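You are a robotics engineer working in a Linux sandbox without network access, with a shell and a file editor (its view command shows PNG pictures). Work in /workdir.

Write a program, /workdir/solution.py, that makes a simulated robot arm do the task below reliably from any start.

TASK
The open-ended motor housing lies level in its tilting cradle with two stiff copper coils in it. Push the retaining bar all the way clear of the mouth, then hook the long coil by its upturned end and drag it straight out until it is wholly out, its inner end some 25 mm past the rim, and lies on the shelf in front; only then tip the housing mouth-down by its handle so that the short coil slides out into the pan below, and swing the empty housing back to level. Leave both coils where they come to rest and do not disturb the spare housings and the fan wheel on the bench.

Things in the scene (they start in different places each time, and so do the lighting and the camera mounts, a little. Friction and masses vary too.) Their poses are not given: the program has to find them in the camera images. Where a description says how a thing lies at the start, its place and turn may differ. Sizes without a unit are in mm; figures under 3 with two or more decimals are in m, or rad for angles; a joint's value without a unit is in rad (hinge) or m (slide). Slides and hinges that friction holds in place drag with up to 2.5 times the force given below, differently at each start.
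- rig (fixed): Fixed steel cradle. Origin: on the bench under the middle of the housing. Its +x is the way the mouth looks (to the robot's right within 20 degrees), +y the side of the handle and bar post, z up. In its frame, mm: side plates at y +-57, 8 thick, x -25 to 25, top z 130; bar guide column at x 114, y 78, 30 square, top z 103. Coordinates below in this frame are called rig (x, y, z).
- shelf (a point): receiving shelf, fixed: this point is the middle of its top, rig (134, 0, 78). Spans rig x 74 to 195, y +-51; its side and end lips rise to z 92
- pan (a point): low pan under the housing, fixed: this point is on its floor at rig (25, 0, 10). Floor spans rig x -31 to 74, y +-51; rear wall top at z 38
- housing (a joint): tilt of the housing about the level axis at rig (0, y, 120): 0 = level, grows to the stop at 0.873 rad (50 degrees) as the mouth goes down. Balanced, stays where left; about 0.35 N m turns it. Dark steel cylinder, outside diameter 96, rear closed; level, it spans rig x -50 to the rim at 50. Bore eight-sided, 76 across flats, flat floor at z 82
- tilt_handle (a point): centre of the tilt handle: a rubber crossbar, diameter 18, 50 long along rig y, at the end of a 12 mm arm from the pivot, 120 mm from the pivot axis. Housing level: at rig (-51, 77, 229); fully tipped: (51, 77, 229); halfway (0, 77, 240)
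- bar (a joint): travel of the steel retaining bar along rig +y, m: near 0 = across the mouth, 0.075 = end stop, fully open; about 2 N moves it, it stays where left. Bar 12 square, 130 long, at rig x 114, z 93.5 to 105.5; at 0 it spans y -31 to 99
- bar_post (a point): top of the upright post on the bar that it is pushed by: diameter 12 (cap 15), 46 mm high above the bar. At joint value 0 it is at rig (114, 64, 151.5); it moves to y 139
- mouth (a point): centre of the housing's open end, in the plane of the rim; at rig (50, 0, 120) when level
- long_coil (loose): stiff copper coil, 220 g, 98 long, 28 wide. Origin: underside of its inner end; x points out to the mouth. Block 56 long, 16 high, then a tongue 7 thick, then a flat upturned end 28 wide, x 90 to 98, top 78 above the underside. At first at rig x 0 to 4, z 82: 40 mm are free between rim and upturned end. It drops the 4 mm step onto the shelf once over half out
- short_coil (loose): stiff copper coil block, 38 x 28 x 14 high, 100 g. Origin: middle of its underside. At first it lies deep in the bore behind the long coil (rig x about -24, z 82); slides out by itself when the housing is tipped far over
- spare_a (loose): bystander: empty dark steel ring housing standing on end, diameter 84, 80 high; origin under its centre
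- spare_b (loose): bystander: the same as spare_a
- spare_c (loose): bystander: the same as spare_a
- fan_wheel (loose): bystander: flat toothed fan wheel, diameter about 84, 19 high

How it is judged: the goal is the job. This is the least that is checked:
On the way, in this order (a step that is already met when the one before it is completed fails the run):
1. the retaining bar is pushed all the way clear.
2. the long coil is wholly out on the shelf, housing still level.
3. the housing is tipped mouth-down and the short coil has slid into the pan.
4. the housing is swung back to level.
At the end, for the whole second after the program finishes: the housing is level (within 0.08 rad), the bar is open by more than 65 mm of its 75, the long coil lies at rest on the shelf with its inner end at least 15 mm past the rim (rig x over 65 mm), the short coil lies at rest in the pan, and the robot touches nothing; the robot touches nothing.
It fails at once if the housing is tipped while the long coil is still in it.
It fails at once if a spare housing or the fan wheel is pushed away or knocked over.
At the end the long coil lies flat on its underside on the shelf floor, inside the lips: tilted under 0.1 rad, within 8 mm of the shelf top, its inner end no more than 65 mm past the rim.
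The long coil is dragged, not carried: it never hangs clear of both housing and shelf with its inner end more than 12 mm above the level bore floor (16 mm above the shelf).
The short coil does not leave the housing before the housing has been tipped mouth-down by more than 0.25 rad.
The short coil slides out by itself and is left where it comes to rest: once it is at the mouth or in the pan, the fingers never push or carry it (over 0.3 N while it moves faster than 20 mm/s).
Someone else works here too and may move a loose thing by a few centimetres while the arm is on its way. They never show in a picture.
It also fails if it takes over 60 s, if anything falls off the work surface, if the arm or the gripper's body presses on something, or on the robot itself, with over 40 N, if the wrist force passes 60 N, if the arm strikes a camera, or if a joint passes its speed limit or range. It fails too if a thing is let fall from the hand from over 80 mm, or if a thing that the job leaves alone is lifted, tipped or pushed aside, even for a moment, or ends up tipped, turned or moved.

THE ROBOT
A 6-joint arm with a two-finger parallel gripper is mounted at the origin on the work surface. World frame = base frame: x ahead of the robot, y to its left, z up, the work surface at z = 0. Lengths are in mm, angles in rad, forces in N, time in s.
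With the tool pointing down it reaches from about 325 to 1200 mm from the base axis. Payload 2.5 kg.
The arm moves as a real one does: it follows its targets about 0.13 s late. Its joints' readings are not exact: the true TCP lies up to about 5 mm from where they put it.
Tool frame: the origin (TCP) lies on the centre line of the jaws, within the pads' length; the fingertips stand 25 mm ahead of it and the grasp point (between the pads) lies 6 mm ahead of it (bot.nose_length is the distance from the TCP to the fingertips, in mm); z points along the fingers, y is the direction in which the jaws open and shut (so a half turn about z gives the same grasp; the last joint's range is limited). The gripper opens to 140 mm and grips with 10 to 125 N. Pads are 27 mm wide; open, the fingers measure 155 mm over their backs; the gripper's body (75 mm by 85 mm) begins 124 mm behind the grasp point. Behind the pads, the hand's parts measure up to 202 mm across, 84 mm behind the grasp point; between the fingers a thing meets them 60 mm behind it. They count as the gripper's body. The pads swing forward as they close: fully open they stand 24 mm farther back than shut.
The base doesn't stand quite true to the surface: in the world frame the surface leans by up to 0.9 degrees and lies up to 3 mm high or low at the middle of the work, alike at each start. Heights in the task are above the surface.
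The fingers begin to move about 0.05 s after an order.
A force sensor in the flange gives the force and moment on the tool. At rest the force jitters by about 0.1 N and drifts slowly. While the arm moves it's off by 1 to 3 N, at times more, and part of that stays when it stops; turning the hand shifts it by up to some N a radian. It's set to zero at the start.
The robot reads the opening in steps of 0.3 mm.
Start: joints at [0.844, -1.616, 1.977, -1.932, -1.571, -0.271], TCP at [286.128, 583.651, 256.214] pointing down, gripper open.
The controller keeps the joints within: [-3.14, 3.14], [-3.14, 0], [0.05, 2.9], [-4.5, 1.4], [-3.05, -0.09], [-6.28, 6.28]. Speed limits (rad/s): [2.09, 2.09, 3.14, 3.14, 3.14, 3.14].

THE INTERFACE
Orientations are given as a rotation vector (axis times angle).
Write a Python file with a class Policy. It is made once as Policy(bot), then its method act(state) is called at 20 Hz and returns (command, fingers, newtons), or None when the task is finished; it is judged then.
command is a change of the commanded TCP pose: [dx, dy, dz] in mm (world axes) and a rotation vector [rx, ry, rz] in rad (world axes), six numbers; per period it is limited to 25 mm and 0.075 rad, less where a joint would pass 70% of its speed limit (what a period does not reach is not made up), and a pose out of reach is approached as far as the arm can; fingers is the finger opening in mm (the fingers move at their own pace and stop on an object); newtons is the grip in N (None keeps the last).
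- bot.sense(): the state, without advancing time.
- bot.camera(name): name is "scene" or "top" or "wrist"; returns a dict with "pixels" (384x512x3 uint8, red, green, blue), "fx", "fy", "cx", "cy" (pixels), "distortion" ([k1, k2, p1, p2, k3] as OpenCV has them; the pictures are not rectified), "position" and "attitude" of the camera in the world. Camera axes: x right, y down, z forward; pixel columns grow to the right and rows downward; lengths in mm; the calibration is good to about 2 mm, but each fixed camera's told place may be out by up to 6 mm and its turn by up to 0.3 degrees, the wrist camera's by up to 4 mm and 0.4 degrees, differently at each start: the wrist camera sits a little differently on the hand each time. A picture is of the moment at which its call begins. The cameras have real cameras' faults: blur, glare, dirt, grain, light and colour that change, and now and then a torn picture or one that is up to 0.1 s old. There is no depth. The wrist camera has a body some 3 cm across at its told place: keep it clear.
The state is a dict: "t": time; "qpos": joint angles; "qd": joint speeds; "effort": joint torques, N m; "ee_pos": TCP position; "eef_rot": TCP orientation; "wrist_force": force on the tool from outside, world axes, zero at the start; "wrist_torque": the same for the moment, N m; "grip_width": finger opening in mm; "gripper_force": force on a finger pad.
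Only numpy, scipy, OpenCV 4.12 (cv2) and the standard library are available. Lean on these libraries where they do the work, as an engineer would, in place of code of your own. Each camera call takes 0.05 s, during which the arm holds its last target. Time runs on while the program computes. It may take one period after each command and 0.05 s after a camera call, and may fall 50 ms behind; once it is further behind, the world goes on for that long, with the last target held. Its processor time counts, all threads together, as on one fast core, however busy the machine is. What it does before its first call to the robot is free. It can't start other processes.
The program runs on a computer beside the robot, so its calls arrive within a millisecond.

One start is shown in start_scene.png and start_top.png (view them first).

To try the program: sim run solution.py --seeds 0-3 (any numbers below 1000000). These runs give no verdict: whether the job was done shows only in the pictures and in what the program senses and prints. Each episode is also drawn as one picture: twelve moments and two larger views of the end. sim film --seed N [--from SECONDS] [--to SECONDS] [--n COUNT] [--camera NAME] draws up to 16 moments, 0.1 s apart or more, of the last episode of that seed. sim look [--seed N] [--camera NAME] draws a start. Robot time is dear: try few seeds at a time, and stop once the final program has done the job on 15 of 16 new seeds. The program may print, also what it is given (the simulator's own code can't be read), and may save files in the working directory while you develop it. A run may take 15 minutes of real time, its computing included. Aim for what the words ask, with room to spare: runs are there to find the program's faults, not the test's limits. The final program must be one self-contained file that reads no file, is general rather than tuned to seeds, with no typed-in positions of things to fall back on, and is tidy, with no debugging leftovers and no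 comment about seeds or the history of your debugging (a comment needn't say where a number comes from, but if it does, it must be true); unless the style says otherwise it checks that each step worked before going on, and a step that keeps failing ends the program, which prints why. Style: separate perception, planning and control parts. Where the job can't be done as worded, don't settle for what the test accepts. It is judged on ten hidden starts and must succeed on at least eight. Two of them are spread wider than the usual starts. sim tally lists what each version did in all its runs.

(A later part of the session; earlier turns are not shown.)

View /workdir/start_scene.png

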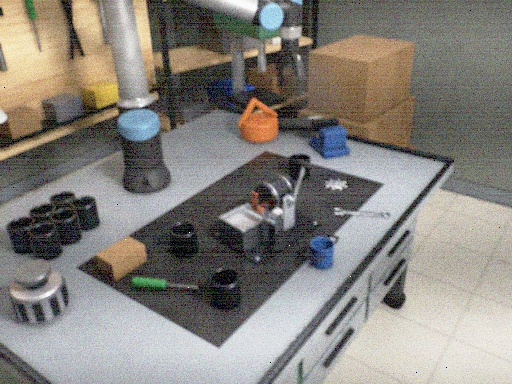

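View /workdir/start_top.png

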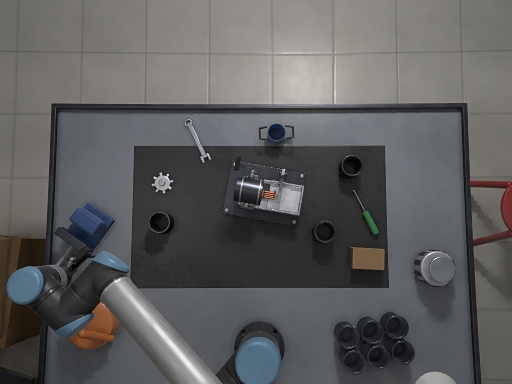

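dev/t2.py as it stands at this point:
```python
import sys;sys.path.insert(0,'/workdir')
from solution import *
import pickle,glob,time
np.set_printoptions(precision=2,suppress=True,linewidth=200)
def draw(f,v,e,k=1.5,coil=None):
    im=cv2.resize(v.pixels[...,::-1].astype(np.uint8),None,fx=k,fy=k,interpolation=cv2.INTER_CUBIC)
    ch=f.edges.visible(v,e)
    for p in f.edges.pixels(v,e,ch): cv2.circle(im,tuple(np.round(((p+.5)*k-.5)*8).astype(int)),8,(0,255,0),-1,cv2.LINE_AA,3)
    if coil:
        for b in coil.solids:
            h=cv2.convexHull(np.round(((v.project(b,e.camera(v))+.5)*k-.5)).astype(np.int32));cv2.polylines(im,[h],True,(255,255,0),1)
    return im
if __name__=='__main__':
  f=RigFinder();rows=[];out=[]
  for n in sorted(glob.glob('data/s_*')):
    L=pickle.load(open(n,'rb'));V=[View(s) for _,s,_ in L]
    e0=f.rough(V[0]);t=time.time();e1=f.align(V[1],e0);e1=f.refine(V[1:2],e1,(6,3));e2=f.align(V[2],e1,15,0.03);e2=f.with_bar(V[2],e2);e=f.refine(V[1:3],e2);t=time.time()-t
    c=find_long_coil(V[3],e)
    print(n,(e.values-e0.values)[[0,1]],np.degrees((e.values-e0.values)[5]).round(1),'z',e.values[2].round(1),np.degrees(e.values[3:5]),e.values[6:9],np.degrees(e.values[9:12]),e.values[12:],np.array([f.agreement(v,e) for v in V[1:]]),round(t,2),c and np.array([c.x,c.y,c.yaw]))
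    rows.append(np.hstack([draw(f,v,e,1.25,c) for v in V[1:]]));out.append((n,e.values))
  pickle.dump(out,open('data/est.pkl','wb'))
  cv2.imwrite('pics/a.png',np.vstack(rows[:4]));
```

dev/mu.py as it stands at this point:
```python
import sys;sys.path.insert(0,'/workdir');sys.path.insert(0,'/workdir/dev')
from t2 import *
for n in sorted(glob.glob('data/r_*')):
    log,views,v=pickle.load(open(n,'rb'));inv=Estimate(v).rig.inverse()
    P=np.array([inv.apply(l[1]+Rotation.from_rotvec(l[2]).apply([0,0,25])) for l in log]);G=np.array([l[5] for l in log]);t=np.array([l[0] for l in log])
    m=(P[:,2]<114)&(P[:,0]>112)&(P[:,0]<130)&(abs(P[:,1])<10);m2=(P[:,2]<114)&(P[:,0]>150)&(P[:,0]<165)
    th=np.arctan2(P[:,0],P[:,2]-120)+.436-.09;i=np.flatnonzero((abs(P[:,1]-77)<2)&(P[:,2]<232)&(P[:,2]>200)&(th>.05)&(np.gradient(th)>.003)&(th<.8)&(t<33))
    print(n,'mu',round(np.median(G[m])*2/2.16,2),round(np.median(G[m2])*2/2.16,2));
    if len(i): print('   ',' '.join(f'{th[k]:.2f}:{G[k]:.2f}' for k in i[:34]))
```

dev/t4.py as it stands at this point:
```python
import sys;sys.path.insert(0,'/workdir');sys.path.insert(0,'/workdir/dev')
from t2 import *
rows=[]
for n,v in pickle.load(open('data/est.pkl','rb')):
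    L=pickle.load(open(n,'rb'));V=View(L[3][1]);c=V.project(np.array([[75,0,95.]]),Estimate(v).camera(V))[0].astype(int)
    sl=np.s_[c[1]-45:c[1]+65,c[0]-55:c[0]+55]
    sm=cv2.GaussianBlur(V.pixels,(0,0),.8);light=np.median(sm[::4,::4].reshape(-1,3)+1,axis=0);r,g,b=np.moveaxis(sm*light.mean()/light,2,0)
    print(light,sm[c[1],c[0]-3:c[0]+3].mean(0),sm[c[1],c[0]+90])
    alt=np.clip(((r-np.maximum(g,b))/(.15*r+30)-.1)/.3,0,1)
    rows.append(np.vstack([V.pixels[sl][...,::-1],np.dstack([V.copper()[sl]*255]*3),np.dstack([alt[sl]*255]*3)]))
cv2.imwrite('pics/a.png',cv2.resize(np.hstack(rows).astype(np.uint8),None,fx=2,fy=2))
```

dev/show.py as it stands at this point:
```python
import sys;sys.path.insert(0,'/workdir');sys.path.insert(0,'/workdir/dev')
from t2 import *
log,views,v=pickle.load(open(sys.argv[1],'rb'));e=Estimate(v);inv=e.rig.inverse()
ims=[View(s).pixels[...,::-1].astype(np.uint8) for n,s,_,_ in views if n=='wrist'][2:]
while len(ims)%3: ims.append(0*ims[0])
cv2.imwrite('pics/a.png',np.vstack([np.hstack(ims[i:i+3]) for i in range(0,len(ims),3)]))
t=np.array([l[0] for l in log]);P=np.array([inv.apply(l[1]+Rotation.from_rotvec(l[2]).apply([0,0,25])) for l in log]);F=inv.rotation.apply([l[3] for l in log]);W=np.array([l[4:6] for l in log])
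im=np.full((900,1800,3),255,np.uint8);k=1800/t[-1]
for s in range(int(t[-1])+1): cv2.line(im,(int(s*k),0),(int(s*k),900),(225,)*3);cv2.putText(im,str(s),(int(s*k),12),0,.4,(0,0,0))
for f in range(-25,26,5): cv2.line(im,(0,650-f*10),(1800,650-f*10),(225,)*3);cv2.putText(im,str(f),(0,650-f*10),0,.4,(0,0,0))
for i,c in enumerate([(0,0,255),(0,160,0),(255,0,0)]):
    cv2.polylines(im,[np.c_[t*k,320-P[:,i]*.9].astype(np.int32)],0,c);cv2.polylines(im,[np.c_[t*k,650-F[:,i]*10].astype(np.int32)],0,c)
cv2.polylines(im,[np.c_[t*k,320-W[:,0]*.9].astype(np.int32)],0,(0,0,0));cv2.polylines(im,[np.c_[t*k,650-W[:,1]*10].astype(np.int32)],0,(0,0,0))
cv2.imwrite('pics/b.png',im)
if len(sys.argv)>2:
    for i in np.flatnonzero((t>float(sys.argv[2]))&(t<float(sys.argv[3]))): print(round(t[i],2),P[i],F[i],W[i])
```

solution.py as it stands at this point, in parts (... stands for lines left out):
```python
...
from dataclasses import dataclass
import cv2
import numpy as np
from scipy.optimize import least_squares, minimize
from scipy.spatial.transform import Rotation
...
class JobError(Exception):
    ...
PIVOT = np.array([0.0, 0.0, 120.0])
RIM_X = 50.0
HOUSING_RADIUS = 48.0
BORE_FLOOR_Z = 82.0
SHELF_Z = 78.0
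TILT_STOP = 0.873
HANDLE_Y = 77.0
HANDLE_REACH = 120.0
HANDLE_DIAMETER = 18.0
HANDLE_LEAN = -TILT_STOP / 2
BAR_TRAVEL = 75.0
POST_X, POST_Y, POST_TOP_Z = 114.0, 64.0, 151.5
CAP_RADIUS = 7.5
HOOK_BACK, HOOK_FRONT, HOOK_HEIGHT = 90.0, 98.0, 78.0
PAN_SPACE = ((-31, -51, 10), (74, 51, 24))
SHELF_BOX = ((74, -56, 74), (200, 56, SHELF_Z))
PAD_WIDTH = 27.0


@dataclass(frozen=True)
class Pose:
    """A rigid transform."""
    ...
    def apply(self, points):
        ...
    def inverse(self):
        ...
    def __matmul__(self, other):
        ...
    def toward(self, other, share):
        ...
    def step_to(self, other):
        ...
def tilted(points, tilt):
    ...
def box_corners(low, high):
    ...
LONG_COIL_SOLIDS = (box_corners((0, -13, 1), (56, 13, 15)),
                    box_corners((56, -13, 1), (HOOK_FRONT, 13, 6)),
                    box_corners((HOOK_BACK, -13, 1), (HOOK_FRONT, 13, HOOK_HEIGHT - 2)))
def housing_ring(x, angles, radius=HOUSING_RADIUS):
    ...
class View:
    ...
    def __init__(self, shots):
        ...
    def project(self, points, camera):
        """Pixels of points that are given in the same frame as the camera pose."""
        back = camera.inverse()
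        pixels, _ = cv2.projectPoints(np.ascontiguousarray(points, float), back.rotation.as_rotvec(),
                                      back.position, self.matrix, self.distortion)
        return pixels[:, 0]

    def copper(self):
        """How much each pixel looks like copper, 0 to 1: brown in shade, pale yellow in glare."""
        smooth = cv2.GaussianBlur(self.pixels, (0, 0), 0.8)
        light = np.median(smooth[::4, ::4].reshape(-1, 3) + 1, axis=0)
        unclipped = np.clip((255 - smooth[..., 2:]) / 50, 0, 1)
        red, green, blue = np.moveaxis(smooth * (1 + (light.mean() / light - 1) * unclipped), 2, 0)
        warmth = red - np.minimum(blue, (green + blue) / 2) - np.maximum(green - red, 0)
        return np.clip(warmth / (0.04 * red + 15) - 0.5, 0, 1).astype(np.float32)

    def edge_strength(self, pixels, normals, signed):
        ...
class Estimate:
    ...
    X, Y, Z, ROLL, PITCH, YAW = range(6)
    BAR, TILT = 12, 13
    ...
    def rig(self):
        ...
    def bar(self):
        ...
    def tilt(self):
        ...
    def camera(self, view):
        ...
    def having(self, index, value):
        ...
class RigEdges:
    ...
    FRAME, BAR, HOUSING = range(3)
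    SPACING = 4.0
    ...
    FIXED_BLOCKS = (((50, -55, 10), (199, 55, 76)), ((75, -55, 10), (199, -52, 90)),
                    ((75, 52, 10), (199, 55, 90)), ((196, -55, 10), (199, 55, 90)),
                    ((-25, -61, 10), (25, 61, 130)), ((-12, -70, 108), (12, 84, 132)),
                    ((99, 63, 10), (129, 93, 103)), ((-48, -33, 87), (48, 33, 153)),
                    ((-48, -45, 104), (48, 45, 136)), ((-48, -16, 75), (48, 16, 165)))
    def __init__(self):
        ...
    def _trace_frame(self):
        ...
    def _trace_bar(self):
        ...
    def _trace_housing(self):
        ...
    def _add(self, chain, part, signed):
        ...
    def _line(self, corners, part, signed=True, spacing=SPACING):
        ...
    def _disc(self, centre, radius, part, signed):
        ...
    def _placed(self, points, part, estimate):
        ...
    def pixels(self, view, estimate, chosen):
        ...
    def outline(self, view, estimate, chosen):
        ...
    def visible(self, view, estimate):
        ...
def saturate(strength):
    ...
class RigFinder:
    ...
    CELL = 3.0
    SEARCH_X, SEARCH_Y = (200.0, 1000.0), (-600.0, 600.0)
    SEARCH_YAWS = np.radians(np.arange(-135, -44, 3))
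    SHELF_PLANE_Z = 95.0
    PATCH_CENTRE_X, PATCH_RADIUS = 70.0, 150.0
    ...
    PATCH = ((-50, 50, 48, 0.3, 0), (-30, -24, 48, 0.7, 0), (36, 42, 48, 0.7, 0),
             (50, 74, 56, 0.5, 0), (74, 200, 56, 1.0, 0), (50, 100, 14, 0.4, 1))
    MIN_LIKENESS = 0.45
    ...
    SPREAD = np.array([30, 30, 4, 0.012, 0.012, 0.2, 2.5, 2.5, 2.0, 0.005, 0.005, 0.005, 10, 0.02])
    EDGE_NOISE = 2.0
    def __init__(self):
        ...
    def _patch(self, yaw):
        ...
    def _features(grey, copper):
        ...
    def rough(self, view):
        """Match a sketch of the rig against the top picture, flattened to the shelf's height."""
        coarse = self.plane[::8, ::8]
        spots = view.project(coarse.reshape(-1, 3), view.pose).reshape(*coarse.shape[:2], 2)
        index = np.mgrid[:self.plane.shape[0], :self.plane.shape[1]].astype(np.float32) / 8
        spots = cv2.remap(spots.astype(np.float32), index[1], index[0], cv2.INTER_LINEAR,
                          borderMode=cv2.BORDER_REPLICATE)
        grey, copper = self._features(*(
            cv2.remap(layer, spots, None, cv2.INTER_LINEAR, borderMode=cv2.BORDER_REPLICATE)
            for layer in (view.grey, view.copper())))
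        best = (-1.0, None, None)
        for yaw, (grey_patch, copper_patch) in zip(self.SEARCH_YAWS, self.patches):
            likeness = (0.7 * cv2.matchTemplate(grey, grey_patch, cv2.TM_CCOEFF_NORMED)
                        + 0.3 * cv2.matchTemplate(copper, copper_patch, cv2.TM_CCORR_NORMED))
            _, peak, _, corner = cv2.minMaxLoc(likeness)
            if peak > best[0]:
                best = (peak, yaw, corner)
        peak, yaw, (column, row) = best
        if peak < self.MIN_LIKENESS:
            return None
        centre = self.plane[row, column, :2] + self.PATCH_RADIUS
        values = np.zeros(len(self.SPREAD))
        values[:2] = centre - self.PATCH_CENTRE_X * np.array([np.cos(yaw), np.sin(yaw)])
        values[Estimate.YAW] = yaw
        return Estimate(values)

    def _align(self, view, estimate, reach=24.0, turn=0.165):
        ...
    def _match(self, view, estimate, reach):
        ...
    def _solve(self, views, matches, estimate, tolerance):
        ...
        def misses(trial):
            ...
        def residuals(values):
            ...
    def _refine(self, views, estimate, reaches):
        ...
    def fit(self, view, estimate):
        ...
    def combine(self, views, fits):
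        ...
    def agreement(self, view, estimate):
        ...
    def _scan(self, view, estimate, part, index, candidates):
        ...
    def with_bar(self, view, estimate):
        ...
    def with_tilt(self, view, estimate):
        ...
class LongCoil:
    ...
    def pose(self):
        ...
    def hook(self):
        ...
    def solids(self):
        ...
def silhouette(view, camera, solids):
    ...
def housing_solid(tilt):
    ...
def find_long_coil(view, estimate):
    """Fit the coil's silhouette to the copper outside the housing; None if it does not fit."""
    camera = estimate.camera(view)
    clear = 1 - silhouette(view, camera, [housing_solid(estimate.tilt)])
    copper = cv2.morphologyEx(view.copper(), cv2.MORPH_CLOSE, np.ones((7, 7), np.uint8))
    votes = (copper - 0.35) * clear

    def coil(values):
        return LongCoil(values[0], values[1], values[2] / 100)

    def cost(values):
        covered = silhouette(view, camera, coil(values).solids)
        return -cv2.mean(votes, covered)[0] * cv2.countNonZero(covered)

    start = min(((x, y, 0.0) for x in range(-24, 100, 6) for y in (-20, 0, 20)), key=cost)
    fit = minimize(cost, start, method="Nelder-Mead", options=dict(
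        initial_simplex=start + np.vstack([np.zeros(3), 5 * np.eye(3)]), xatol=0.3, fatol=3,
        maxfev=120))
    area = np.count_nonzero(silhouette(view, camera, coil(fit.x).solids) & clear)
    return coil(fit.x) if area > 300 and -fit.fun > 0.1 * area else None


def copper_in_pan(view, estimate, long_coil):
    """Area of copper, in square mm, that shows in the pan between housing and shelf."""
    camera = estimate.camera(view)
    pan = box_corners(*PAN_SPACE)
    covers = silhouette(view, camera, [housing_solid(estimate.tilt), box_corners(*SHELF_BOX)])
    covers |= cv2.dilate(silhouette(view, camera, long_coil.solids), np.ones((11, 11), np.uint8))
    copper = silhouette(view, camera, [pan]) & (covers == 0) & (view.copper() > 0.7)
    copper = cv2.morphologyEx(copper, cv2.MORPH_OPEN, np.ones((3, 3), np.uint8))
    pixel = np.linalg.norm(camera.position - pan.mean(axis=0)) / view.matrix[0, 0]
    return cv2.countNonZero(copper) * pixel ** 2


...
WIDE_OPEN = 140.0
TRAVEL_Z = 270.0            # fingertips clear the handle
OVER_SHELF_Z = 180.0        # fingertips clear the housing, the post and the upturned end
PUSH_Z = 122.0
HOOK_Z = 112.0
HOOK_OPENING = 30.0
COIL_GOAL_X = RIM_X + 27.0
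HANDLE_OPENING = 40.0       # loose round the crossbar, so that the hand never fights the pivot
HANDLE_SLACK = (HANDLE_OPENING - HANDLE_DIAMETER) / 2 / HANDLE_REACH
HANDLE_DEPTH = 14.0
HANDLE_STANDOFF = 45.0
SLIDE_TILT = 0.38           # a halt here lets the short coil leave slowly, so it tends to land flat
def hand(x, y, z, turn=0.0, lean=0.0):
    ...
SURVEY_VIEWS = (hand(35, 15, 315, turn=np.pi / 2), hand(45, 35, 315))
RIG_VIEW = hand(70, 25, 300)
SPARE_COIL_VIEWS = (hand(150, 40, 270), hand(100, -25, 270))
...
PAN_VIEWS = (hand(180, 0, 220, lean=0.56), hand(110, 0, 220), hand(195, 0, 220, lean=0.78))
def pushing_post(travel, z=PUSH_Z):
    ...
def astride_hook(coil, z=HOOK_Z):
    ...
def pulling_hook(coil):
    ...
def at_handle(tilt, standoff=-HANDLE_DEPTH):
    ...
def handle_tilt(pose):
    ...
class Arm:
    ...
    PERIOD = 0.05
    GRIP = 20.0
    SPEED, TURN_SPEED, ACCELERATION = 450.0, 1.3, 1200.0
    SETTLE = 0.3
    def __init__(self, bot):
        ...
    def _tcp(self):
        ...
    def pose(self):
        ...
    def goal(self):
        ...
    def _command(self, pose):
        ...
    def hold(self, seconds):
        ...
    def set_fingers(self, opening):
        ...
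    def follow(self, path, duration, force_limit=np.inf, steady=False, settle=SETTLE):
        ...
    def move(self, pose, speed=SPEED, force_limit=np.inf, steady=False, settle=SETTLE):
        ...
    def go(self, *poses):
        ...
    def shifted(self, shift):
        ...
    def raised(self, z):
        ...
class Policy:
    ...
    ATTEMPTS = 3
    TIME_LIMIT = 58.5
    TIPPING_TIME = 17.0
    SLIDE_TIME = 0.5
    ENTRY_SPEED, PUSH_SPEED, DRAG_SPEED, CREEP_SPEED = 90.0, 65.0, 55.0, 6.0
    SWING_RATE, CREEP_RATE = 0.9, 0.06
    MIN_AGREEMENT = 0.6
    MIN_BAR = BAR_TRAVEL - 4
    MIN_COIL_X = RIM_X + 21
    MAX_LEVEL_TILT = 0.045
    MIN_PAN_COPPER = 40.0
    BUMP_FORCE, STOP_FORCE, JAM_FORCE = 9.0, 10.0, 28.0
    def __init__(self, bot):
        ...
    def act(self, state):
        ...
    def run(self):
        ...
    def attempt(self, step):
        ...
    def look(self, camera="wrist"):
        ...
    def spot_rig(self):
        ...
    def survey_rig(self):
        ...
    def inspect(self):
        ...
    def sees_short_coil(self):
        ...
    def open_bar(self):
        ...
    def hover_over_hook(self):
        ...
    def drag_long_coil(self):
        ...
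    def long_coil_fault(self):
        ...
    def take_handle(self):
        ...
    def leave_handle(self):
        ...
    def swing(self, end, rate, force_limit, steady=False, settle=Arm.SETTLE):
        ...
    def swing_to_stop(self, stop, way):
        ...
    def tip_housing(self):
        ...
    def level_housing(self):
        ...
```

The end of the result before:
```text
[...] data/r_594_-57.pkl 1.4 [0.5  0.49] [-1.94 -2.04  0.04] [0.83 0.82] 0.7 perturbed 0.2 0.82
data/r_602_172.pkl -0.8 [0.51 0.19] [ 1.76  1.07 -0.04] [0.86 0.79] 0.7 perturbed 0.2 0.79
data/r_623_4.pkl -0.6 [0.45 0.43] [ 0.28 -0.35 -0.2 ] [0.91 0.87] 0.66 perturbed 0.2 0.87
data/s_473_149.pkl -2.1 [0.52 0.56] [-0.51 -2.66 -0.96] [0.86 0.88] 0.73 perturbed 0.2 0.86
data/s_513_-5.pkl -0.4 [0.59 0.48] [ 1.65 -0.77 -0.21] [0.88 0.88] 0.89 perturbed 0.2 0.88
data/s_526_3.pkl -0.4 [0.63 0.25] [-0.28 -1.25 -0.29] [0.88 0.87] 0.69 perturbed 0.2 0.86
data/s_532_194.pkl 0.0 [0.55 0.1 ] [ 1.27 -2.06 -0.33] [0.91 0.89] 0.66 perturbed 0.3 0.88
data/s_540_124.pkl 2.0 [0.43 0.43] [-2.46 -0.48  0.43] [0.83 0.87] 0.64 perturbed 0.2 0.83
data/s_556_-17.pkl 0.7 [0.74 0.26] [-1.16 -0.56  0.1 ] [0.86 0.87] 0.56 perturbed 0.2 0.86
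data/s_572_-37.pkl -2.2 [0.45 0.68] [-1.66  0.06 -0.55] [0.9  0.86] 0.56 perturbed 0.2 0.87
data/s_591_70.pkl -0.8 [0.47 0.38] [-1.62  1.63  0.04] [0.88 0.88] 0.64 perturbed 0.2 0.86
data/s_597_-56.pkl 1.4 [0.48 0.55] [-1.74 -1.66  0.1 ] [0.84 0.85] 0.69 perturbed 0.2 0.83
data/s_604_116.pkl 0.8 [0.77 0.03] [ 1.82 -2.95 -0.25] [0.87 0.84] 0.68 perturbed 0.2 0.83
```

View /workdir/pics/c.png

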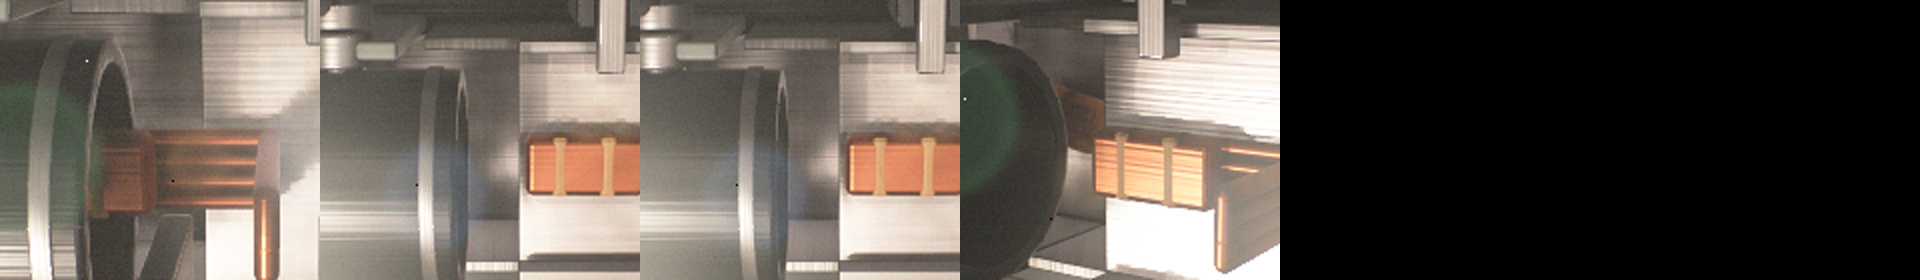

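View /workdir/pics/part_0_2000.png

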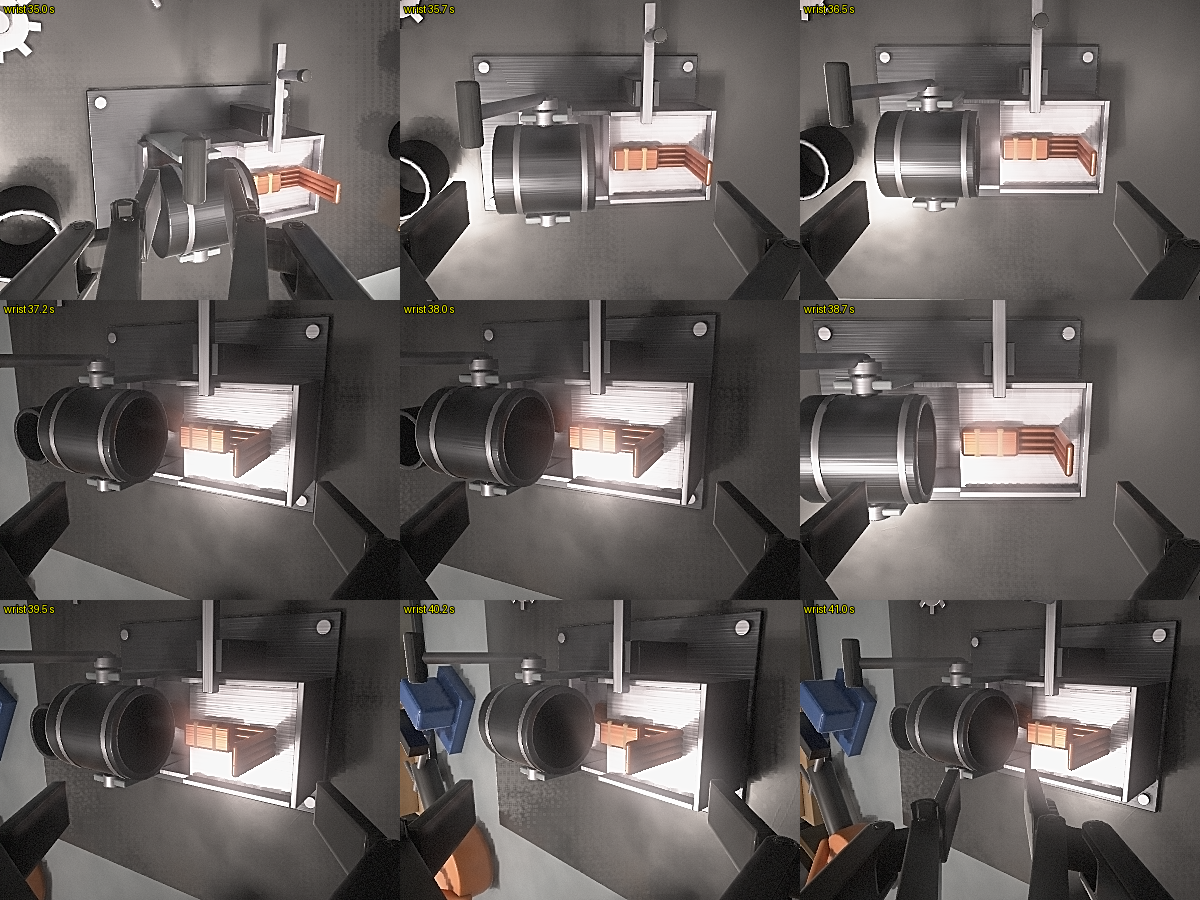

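```bash
cd /workdir; python3 - <<'E'
s=open('solution.py').read()
def rep(a,b):
    global s
    assert a in s,a
    s=s.replace(a,b)
rep('''    def copper(self):
        """How much each pixel looks like copper, 0 to 1: brown in shade, pale yellow in glare."""
        smooth = cv2.GaussianBlur(self.pixels, (0, 0), 0.8)
''','''    def warmth(self, blur):
        """Each pixel's lean toward copper, from brown in shade to pale yellow in glare; grey is 0."""
        smooth = cv2.GaussianBlur(self.pixels, (0, 0), blur)
''')
rep('''        return np.clip(warmth / (0.04 * red + 15) - 0.5, 0, 1).astype(np.float32)
''','''        return (warmth / (0.04 * red + 15)).astype(np.float32)

    def copper(self):
        """How surely each pixel is copper, 0 to 1."""
        return np.clip(self.warmth(0.8) - 0.5, 0, 1)
''')
rep('''    copper = silhouette(view, camera, [pan]) & (covers == 0) & (view.copper() > 0.7)
    copper = cv2.morphologyEx(copper, cv2.MORPH_OPEN, np.ones((3, 3), np.uint8))
''','''    window = (silhouette(view, camera, [pan]) > 0) & (covers == 0)
    if not window.any():
        return 0.0
    # The pan is in shade, where copper is faint: compare with the pan's own colour.
    warmth = view.warmth(1.2)
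    copper = window & (warmth > np.percentile(warmth[window], 25) + 0.6)
    copper = cv2.morphologyEx(copper.astype(np.uint8), cv2.MORPH_OPEN, np.ones((5, 5), np.uint8))
''')
open('solution.py','w').write(s)
E
cat > dev/t8.py <<'E'
import sys;sys.path.insert(0,'/workdir');sys.path.insert(0,'/workdir/dev')
from t2 import *
for n in sorted(glob.glob('data/r_*')):
    log,views,v=pickle.load(open(n,'rb'));e=Estimate(v).having(13,0);o=[]
    if '540_184' in n: continue
    for nm,s,st,ev in views[3:]:
        V=View(s);c=find_long_coil(V,e);o.append(f"{st['t']:.0f}s@{e.camera(V).position[0]:.0f}:{'None' if c is None else round(copper_in_pan(V,e,c if st['t']<30 else LongCoil(76,0)))}")
    print(n,*o)
log,views,v=pickle.load(open('data/r_489_184.pkl','rb'))
cv2.imwrite('pics/a.png',np.vstack([np.hstack([View(x[1]).pixels[...,::-1] for x in views[3:6]]),np.hstack([np.dstack([View(x[1]).copper()*255]*3) for x in views[3:6]])]).astype(np.uint8))
E
python3 dev/t8.py
```

View /workdir/pics/a.png

```text
data/r_404_160.pkl 14s@73:0 15s@99:28 22s@73:0 34s@73:0 35s@270:397
data/r_424_-68.pkl 14s@71:0 16s@99:24 22s@71:117 34s@71:129 36s@269:312
data/r_471_147.pkl 15s@74:0 16s@99:760 24s@74:0 38s@74:0 39s@174:441
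data/r_489_184.pkl 14s@75:None 15s@155:None 16s@105:0 18s@99:0 24s@75:0 36s@75:0 37s@304:127
data/r_527_6.pkl 15s@74:0 17s@99:50 24s@74:0 39s@74:104 41s@174:644
data/r_544_127.pkl 14s@72:0 15s@99:43 22s@72:0 34s@72:0 36s@152:73 37s@92:0 38s@222:537
data/r_580_-37.pkl 15s@73:0 17s@98:0 24s@73:0 39s@73:0 40s@173:468
data/r_594_-57.pkl 15s@73:0 17s@99:171 24s@73:0 39s@73:0 41s@173:586
data/r_602_172.pkl 14s@76:0 16s@101:77 22s@76:0 34s@76:0 36s@156:374
data/r_623_4.pkl 15s@75:0 16s@100:39 23s@75:0 34s@75:0 36s@272:60 36s@352:237
```

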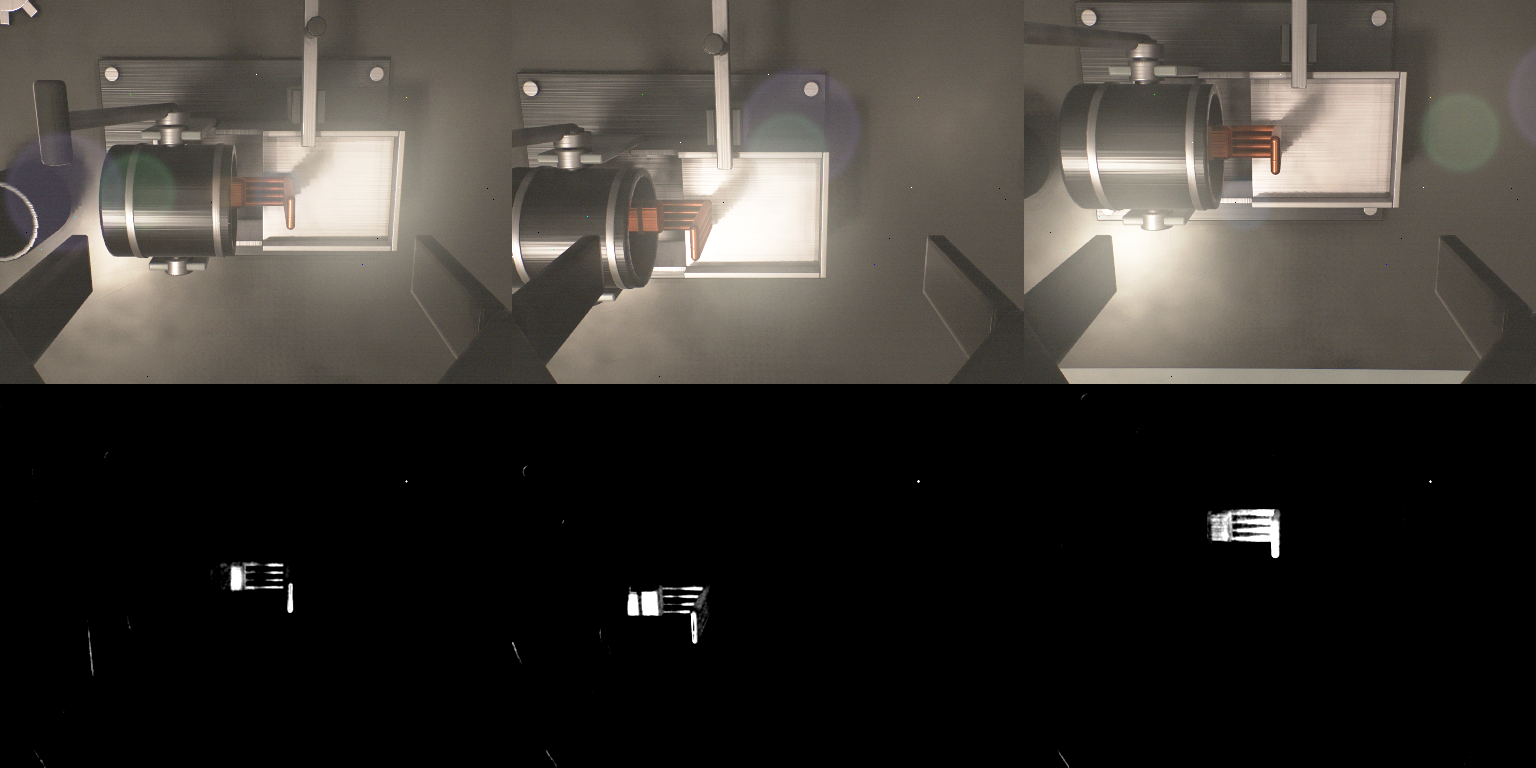

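```bash
cd /workdir; python3 - <<'E'
s=open('solution.py').read()
def rep(a,b):
    global s
    assert a in s,a
    s=s.replace(a,b)
rep("np.percentile(warmth[window], 25) + 0.6)","max(np.percentile(warmth[window], 25) + 0.55, 0.6))")
rep('''    copper = cv2.morphologyEx(view.copper(), cv2.MORPH_CLOSE, np.ones((7, 7), np.uint8))
''','''    # Glare dulls all colour, so the threshold follows the contrast that is left over the shelf.
    warmth = view.warmth(0.8)
    ground, peak = np.percentile(warmth[silhouette(view, camera, [box_corners(*COIL_SPACE)]) > 0],
                                 [40, 98.5])
    copper = np.clip((warmth - ground) / np.clip(0.35 * (peak - ground), 0.4, 1.2) - 0.5, 0, 1)
    copper = cv2.morphologyEx(copper.astype(np.float32), cv2.MORPH_CLOSE, np.ones((7, 7), np.uint8))
''')
rep('''
    def copper(self):
        """How surely each pixel is copper, 0 to 1."""
        return np.clip(self.warmth(0.8) - 0.5, 0, 1)
''','')
rep("(view.grey, view.copper())","(view.grey, np.clip(view.warmth(0.8) - 0.5, 0, 1))")
rep("SHELF_BOX = ","COIL_SPACE = ((RIM_X, -51, SHELF_Z), (195, 51, SHELF_Z + HOOK_HEIGHT))\nSHELF_BOX = ")
open('solution.py','w').write(s)
E
cat > dev/t8.py <<'E'
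import sys;sys.path.insert(0,'/workdir');sys.path.insert(0,'/workdir/dev')
from t2 import *
import solution
mn=solution.minimize
for n in sorted(glob.glob('data/r_*')):
    log,views,v=pickle.load(open(n,'rb'));e=Estimate(v).having(13,0);o=[]
    if '540_184' in n: continue
    for nm,s,st,ev in views[3:]:
        V=View(s);c=find_long_coil(V,e);o.append(f"{st['t']:.0f}s@{e.camera(V).position[0]:.0f}:{'None' if c is None else f'[{c.x:.1f},{c.hook[1]:.1f}] '+str(round(copper_in_pan(V,e,c if st['t']<30 else LongCoil(76,0))))} |")
    print(n[5:],*o)
E
python3 dev/t8.py
```

```text
r_404_160.pkl 14s@73:[2.7,0.3] 0 | 15s@99:[2.9,0.9] 0 | 22s@73:[75.7,-0.4] 0 | 34s@73:[75.7,-0.4] 0 | 35s@270:[74.4,1.4] 380 |
r_424_-68.pkl 14s@71:[2.9,0.1] 0 | 16s@99:[3.6,1.0] 0 | 22s@71:[75.4,-0.0] 0 | 34s@71:[75.4,-0.0] 0 | 36s@269:[75.2,1.3] 62 |
r_471_147.pkl 15s@74:[1.5,0.3] 0 | 16s@99:[2.3,1.5] 0 | 24s@74:[75.9,-0.5] 0 | 38s@74:[76.5,-0.5] 0 | 39s@174:[76.6,1.3] 406 |
r_489_184.pkl 14s@75:[0.8,-0.1] 0 | 15s@155:[-0.5,-0.3] 0 | 16s@105:[1.1,0.7] 0 | 18s@99:[1.6,0.9] 0 | 24s@75:[76.6,-0.6] 0 | 36s@75:[75.8,-0.1] 0 | 37s@304:[47.6,10.9] 137 |
r_527_6.pkl 15s@74:[0.5,0.4] 0 | 17s@99:[0.8,2.0] 0 | 24s@74:[75.9,-0.3] 0 | 39s@74:[75.9,-0.4] 92 | 41s@174:[74.7,1.6] 595 |
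r_544_127.pkl 14s@72:[2.3,0.1] 0 | 15s@99:[2.7,1.0] 0 | 22s@72:[76.9,-0.3] 0 | 34s@72:[76.6,-0.4] 0 | 36s@152:[76.2,1.0] 0 | 37s@92:[77.4,-0.2] 0 | 38s@222:[75.1,0.7] 486 |
r_580_-37.pkl 15s@73:[0.3,0.5] 0 | 17s@98:[0.8,1.4] 0 | 24s@73:[76.6,0.2] 0 | 39s@73:[76.6,0.1] 0 | 40s@173:[75.2,1.4] 457 |
r_594_-57.pkl 15s@73:[1.9,0.7] 0 | 17s@99:[2.9,2.3] 0 | 24s@73:[75.8,0.4] 0 | 39s@73:[76.7,0.3] 0 | 41s@173:[75.8,1.9] 584 |
r_602_172.pkl 14s@76:[0.6,0.5] 0 | 16s@101:[0.5,1.6] 63 | 22s@76:[76.8,0.1] 0 | 34s@76:[76.1,0.2] 0 | 36s@156:[75.9,1.0] 269 |
r_623_4.pkl 15s@75:[1.5,-0.0] 0 | 16s@100:[2.1,1.3] 0 | 23s@75:[76.4,-0.8] 0 | 34s@75:[76.5,-0.4] 0 | 36s@272:[74.2,1.5] 39 | 36s@352:[70.0,1.7] 218 |
```

```bash
cd /workdir; sim run solution.py --seeds 3000-3007 | tee dev/run1.txt | grep -v 'printed\|drawn'
```

```text
seed 3000: ran (37.23 s, 0.78 s of it while the program computed)
  peaks (forces smoothed over 0.04 s; joint_speed as a share of its limit): {'wrist_N': 18.95, 'joint_speed': 0.49}
    Done: bar open 75 mm, long coil 26 mm past the rim, short coil in the pan, tilt 0.01 rad
seed 3001: ran (37.57 s, 0.77 s of it while the program computed)
  peaks (forces smoothed over 0.04 s; joint_speed as a share of its limit): {'wrist_N': 21.17, 'joint_speed': 0.43}
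    Done: bar open 76 mm, long coil 25 mm past the rim, short coil in the pan, tilt 0.01 rad
seed 3002: ran (37.58 s, 0.63 s of it while the program computed)
  peaks (forces smoothed over 0.04 s; joint_speed as a share of its limit): {'wrist_N': 18.99, 'joint_speed': 0.41}
    Done: bar open 76 mm, long coil 26 mm past the rim, short coil in the pan, tilt 0.01 rad
seed 3003: ran (36.74 s, 0.79 s of it while the program computed)
  peaks (forces smoothed over 0.04 s; joint_speed as a share of its limit): {'wrist_N': 19.63, 'joint_speed': 0.5}
    Done: bar open 75 mm, long coil 26 mm past the rim, short coil in the pan, tilt 0.01 rad
seed 3004: ran (37.0 s, 0.55 s of it while the program computed)
  peaks (forces smoothed over 0.04 s; joint_speed as a share of its limit): {'wrist_N': 18.5, 'joint_speed': 0.44}
    Done: bar open 75 mm, long coil 26 mm past the rim, short coil in the pan, tilt 0.01 rad
seed 3005: ran (37.15 s, 0.7 s of it while the program computed)
  peaks (forces smoothed over 0.04 s; joint_speed as a share of its limit): {'wrist_N': 19.0, 'joint_speed': 0.44}
    Done: bar open 76 mm, long coil 26 mm past the rim, short coil in the pan, tilt 0.00 rad
seed 3006: ran (37.23 s, 0.62 s of it while the program computed)
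  peaks (forces smoothed over 0.04 s; joint_speed as a share of its limit): {'wrist_N': 18.49, 'joint_speed': 0.43}
    Done: bar open 75 mm, long coil 26 mm past the rim, short coil in the pan, tilt -0.01 rad
seed 3007: ran (37.33 s, 0.62 s of it while the program computed)
  peaks (forces smoothed over 0.04 s; joint_speed as a share of its limit): {'wrist_N': 21.28, 'joint_speed': 0.47}
    Done: bar open 76 mm, long coil 27 mm past the rim, short coil in the pan, tilt -0.02 rad
8 run
```

```bash
cd /workdir; sim run solution.py --seeds 3008-3015 | tee dev/run2.txt | grep -v 'printed\|drawn'; python3 - <<'E'
import cv2,re,numpy as np
fs=re.findall(r'picture: (\S+)',open('dev/run1.txt').read()+open('dev/run2.txt').read())
I=[cv2.imread(f) for f in fs]
W=[cv2.resize(i[720:1000,100:520],None,fx=1.15,fy=1.15) for i in I];T=[i[790:1030,720:1100] for i in I]
cv2.imwrite('pics/a.png',np.vstack([np.hstack(W[k:k+4]) for k in range(0,16,4)]))
cv2.imwrite('pics/b.png',np.vstack([np.hstack(T[k:k+4]) for k in range(0,16,4)]))
E
```

View /workdir/pics/a.png

```text
seed 3008: ran (37.01 s, 0.66 s of it while the program computed)
  peaks (forces smoothed over 0.04 s; joint_speed as a share of its limit): {'wrist_N': 17.83, 'joint_speed': 0.47}
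    Done: bar open 76 mm, long coil 27 mm past the rim, short coil in the pan, tilt -0.02 rad
seed 3009: ran (36.67 s, 0.82 s of it while the program computed)
  peaks (forces smoothed over 0.04 s; joint_speed as a share of its limit): {'wrist_N': 18.47, 'joint_speed': 0.55}
    Done: bar open 76 mm, long coil 26 mm past the rim, short coil in the pan, tilt -0.02 rad
seed 3010: ran (37.33 s, 0.78 s of it while the program computed)
  peaks (forces smoothed over 0.04 s; joint_speed as a share of its limit): {'wrist_N': 18.23, 'joint_speed': 0.47}
    Done: bar open 76 mm, long coil 26 mm past the rim, short coil in the pan, tilt -0.01 rad
seed 3011: ran (37.23 s, 0.73 s of it while the program computed)
  peaks (forces smoothed over 0.04 s; joint_speed as a share of its limit): {'wrist_N': 16.22, 'joint_speed': 0.48}
    Done: bar open 75 mm, long coil 26 mm past the rim, short coil in the pan, tilt -0.01 rad
seed 3012: ran (36.65 s, 0.6 s of it while the program computed)
  peaks (forces smoothed over 0.04 s; joint_speed as a share of its limit): {'wrist_N': 18.24, 'joint_speed': 0.45}
    Done: bar open 75 mm, long coil 26 mm past the rim, short coil in the pan, tilt 0.00 rad
seed 3013: ran (36.92 s, 0.57 s of it while the program computed)
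  peaks (forces smoothed over 0.04 s; joint_speed as a share of its limit): {'wrist_N': 22.58, 'joint_speed': 0.53}
    Done: bar open 75 mm, long coil 26 mm past the rim, short coil in the pan, tilt -0.02 rad
seed 3014: ran (37.27 s, 0.72 s of it while the program computed)
  peaks (forces smoothed over 0.04 s; joint_speed as a share of its limit): {'wrist_N': 18.19, 'joint_speed': 0.49}
    Done: bar open 75 mm, long coil 26 mm past the rim, short coil in the pan, tilt -0.01 rad
seed 3015: ran (37.54 s, 0.54 s of it while the program computed)
  peaks (forces smoothed over 0.04 s; joint_speed as a share of its limit): {'wrist_N': 21.21, 'joint_speed': 0.53}
    Done: bar open 76 mm, long coil 25 mm past the rim, short coil in the pan, tilt 0.00 rad
8 run
```

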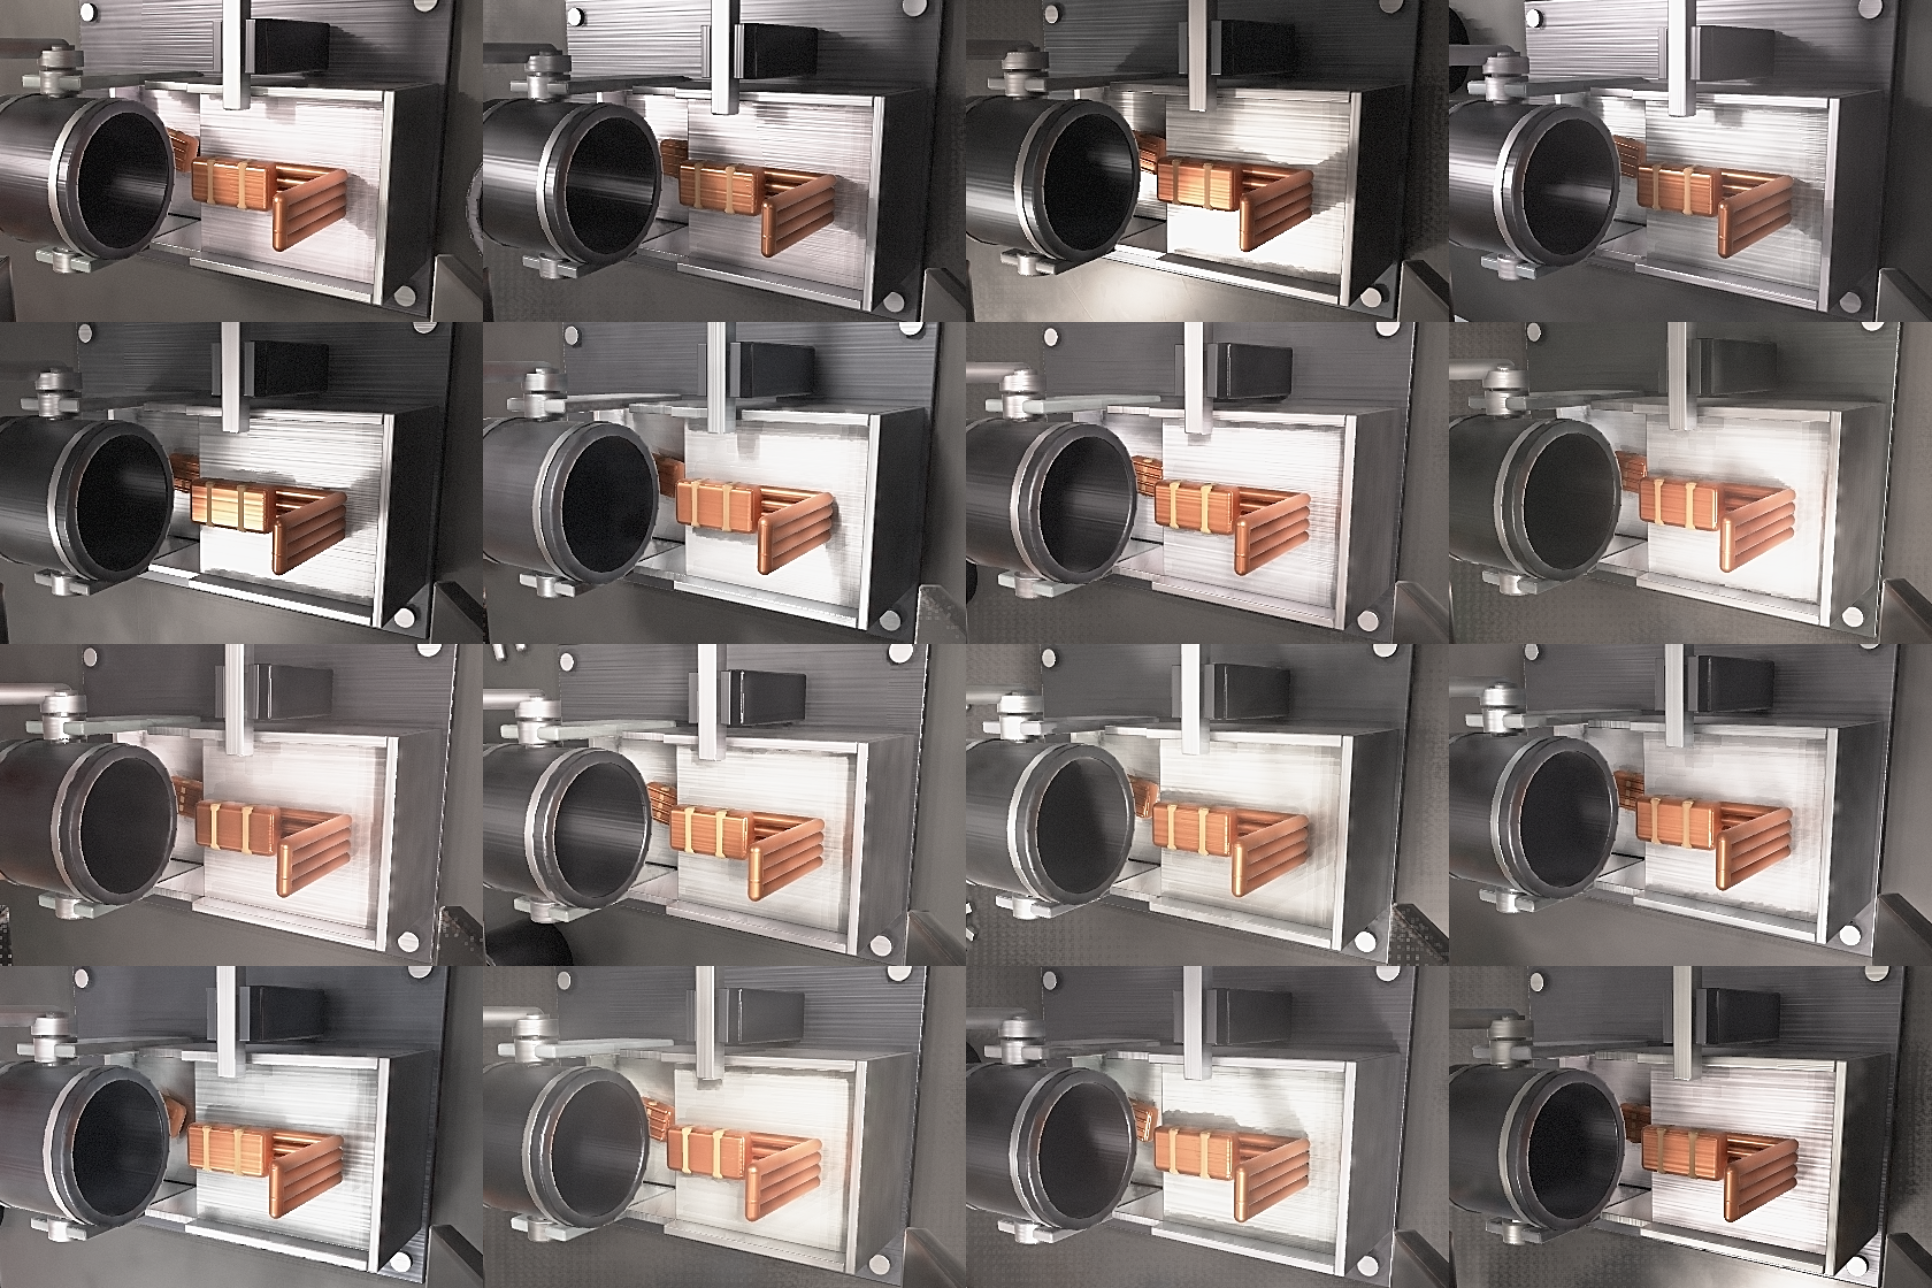

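```bash
cd /workdir; sim film --seed 3013 --from 16.5 --to 21.5 --n 12 --camera wrist; sim tally; grep -n 'print(\|open(\|seed' solution.py; python3 - <<'E'
import re
s=open('solution.py').read()
print([n for n in set(re.findall(r'\b[A-Z][A-Z_]{2,}\b',s))|set(re.findall(r'def (\w+)',s)) if len(re.findall(r'\b'+n+r'\b',s))<2])
E
```

View /workdir/pics/b.png

```text
picture: /workdir/pics/part_1_3013.png
versions 1-1: 2 runs
version 2, dev/probe1.py: 2 runs, on seeds 0-1; peak wrist force 2 N, highest fall 0 mm, largest shift of a thing to be left alone 0 mm
version 3, dev/survey.py: 8 runs, on seeds 0-7; peak wrist force 2 N, highest fall 0 mm, largest shift of a thing to be left alone 0 mm
version 4, dev/dbg.py: 1 runs, on seeds 1; peak wrist force 20 N, highest fall 13 mm, largest shift of a thing to be left alone 0 mm
version 5, dev/dbg.py: 3 runs, on seeds 0,2,4; peak wrist force 24 N, highest fall 15 mm, largest shift of a thing to be left alone 0 mm
version 6, dev/dbg.py: 4 runs, on seeds 0,4,6-7; peak wrist force 22 N, highest fall 18 mm, largest shift of a thing to be left alone 0 mm
version 7, dev/dbg.py: 4 runs, on seeds 103,118,130,134; peak wrist force 23 N, highest fall 19 mm, largest shift of a thing to be left alone 0 mm
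version 8, dev/dbg.py: 4 runs, on seeds 6,118,130,134; peak wrist force 23 N, highest fall 25 mm, largest shift of a thing to be left alone 0 mm
version 9, dev/dbg.py: 3 runs, on seeds 103,118,130; peak wrist force 23 N, highest fall 25 mm, largest shift of a thing to be left alone 0 mm
version 10, solution.py: 8 runs, on seeds 2000-2007; peak wrist force 23 N, highest fall 22 mm, largest shift of a thing to be left alone 0 mm
version 11, dev/survey.py: 2 runs, on seeds 2001,2006; peak wrist force 2 N, highest fall 0 mm, largest shift of a thing to be left alone 0 mm
version 12, dev/dbg.py: 1 runs, on seeds 2000; peak wrist force 23 N, highest fall 18 mm, largest shift of a thing to be left alone 0 mm
version 13, solution.py as it stands: 16 runs, on seeds 3000-3015; peak wrist force 23 N, highest fall 25 mm, largest shift of a thing to be left alone 0 mm
697:            print(f"Stopped: {error}")
711:            print("The short coil does not show in the pan; tipping again")
712:        print(f"Done: bar open {self.estimate.bar:.0f} mm, long coil {self.coil.x - RIM_X:.0f} mm "
720:            print(f"{step.__name__}: {fault}")
['act', '__matmul__', 'MORPH_CLOSE', 'TM_CCORR_NORMED', 'MORPH_OPEN', 'TM_CCOEFF_NORMED']
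```

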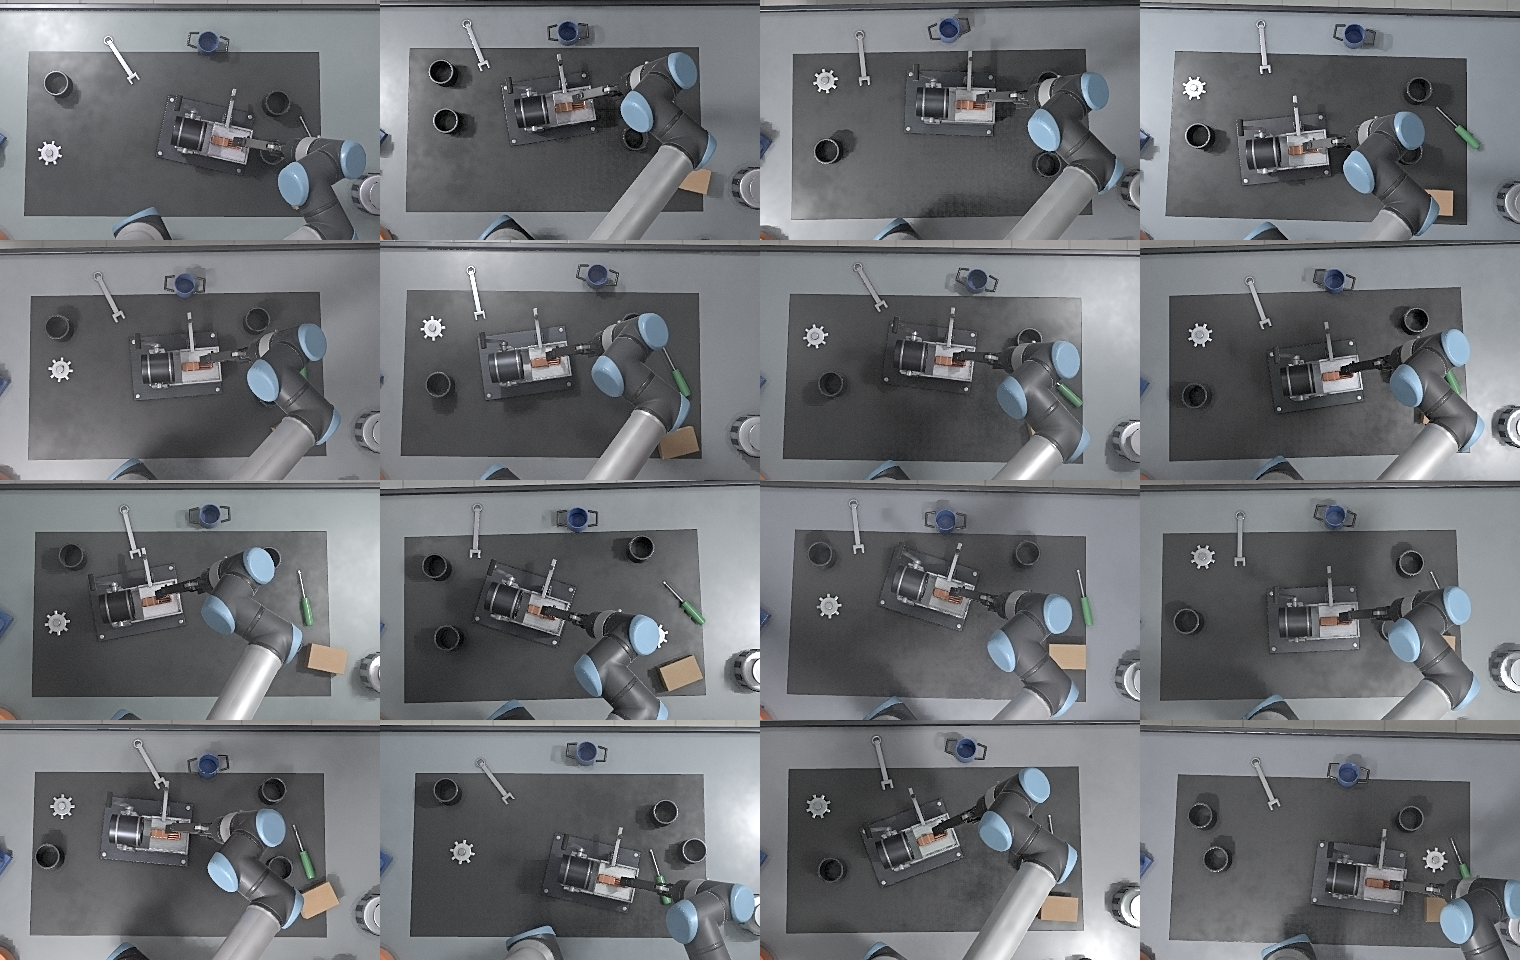

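View /workdir/pics/part_1_3013.png

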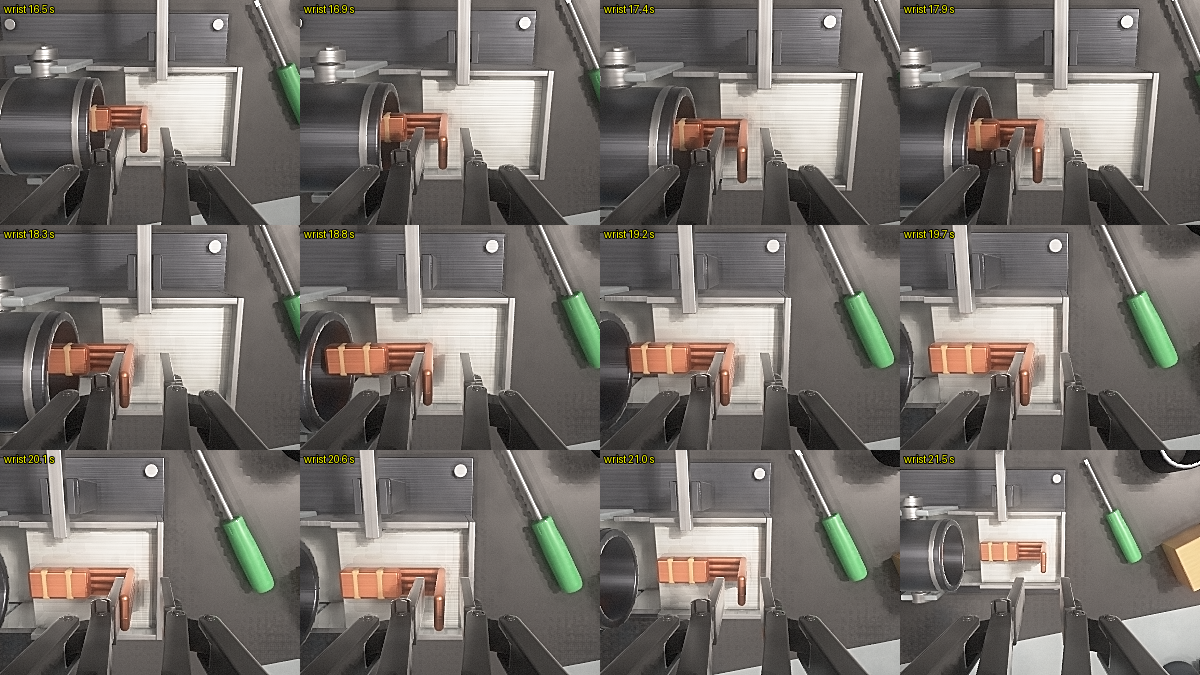

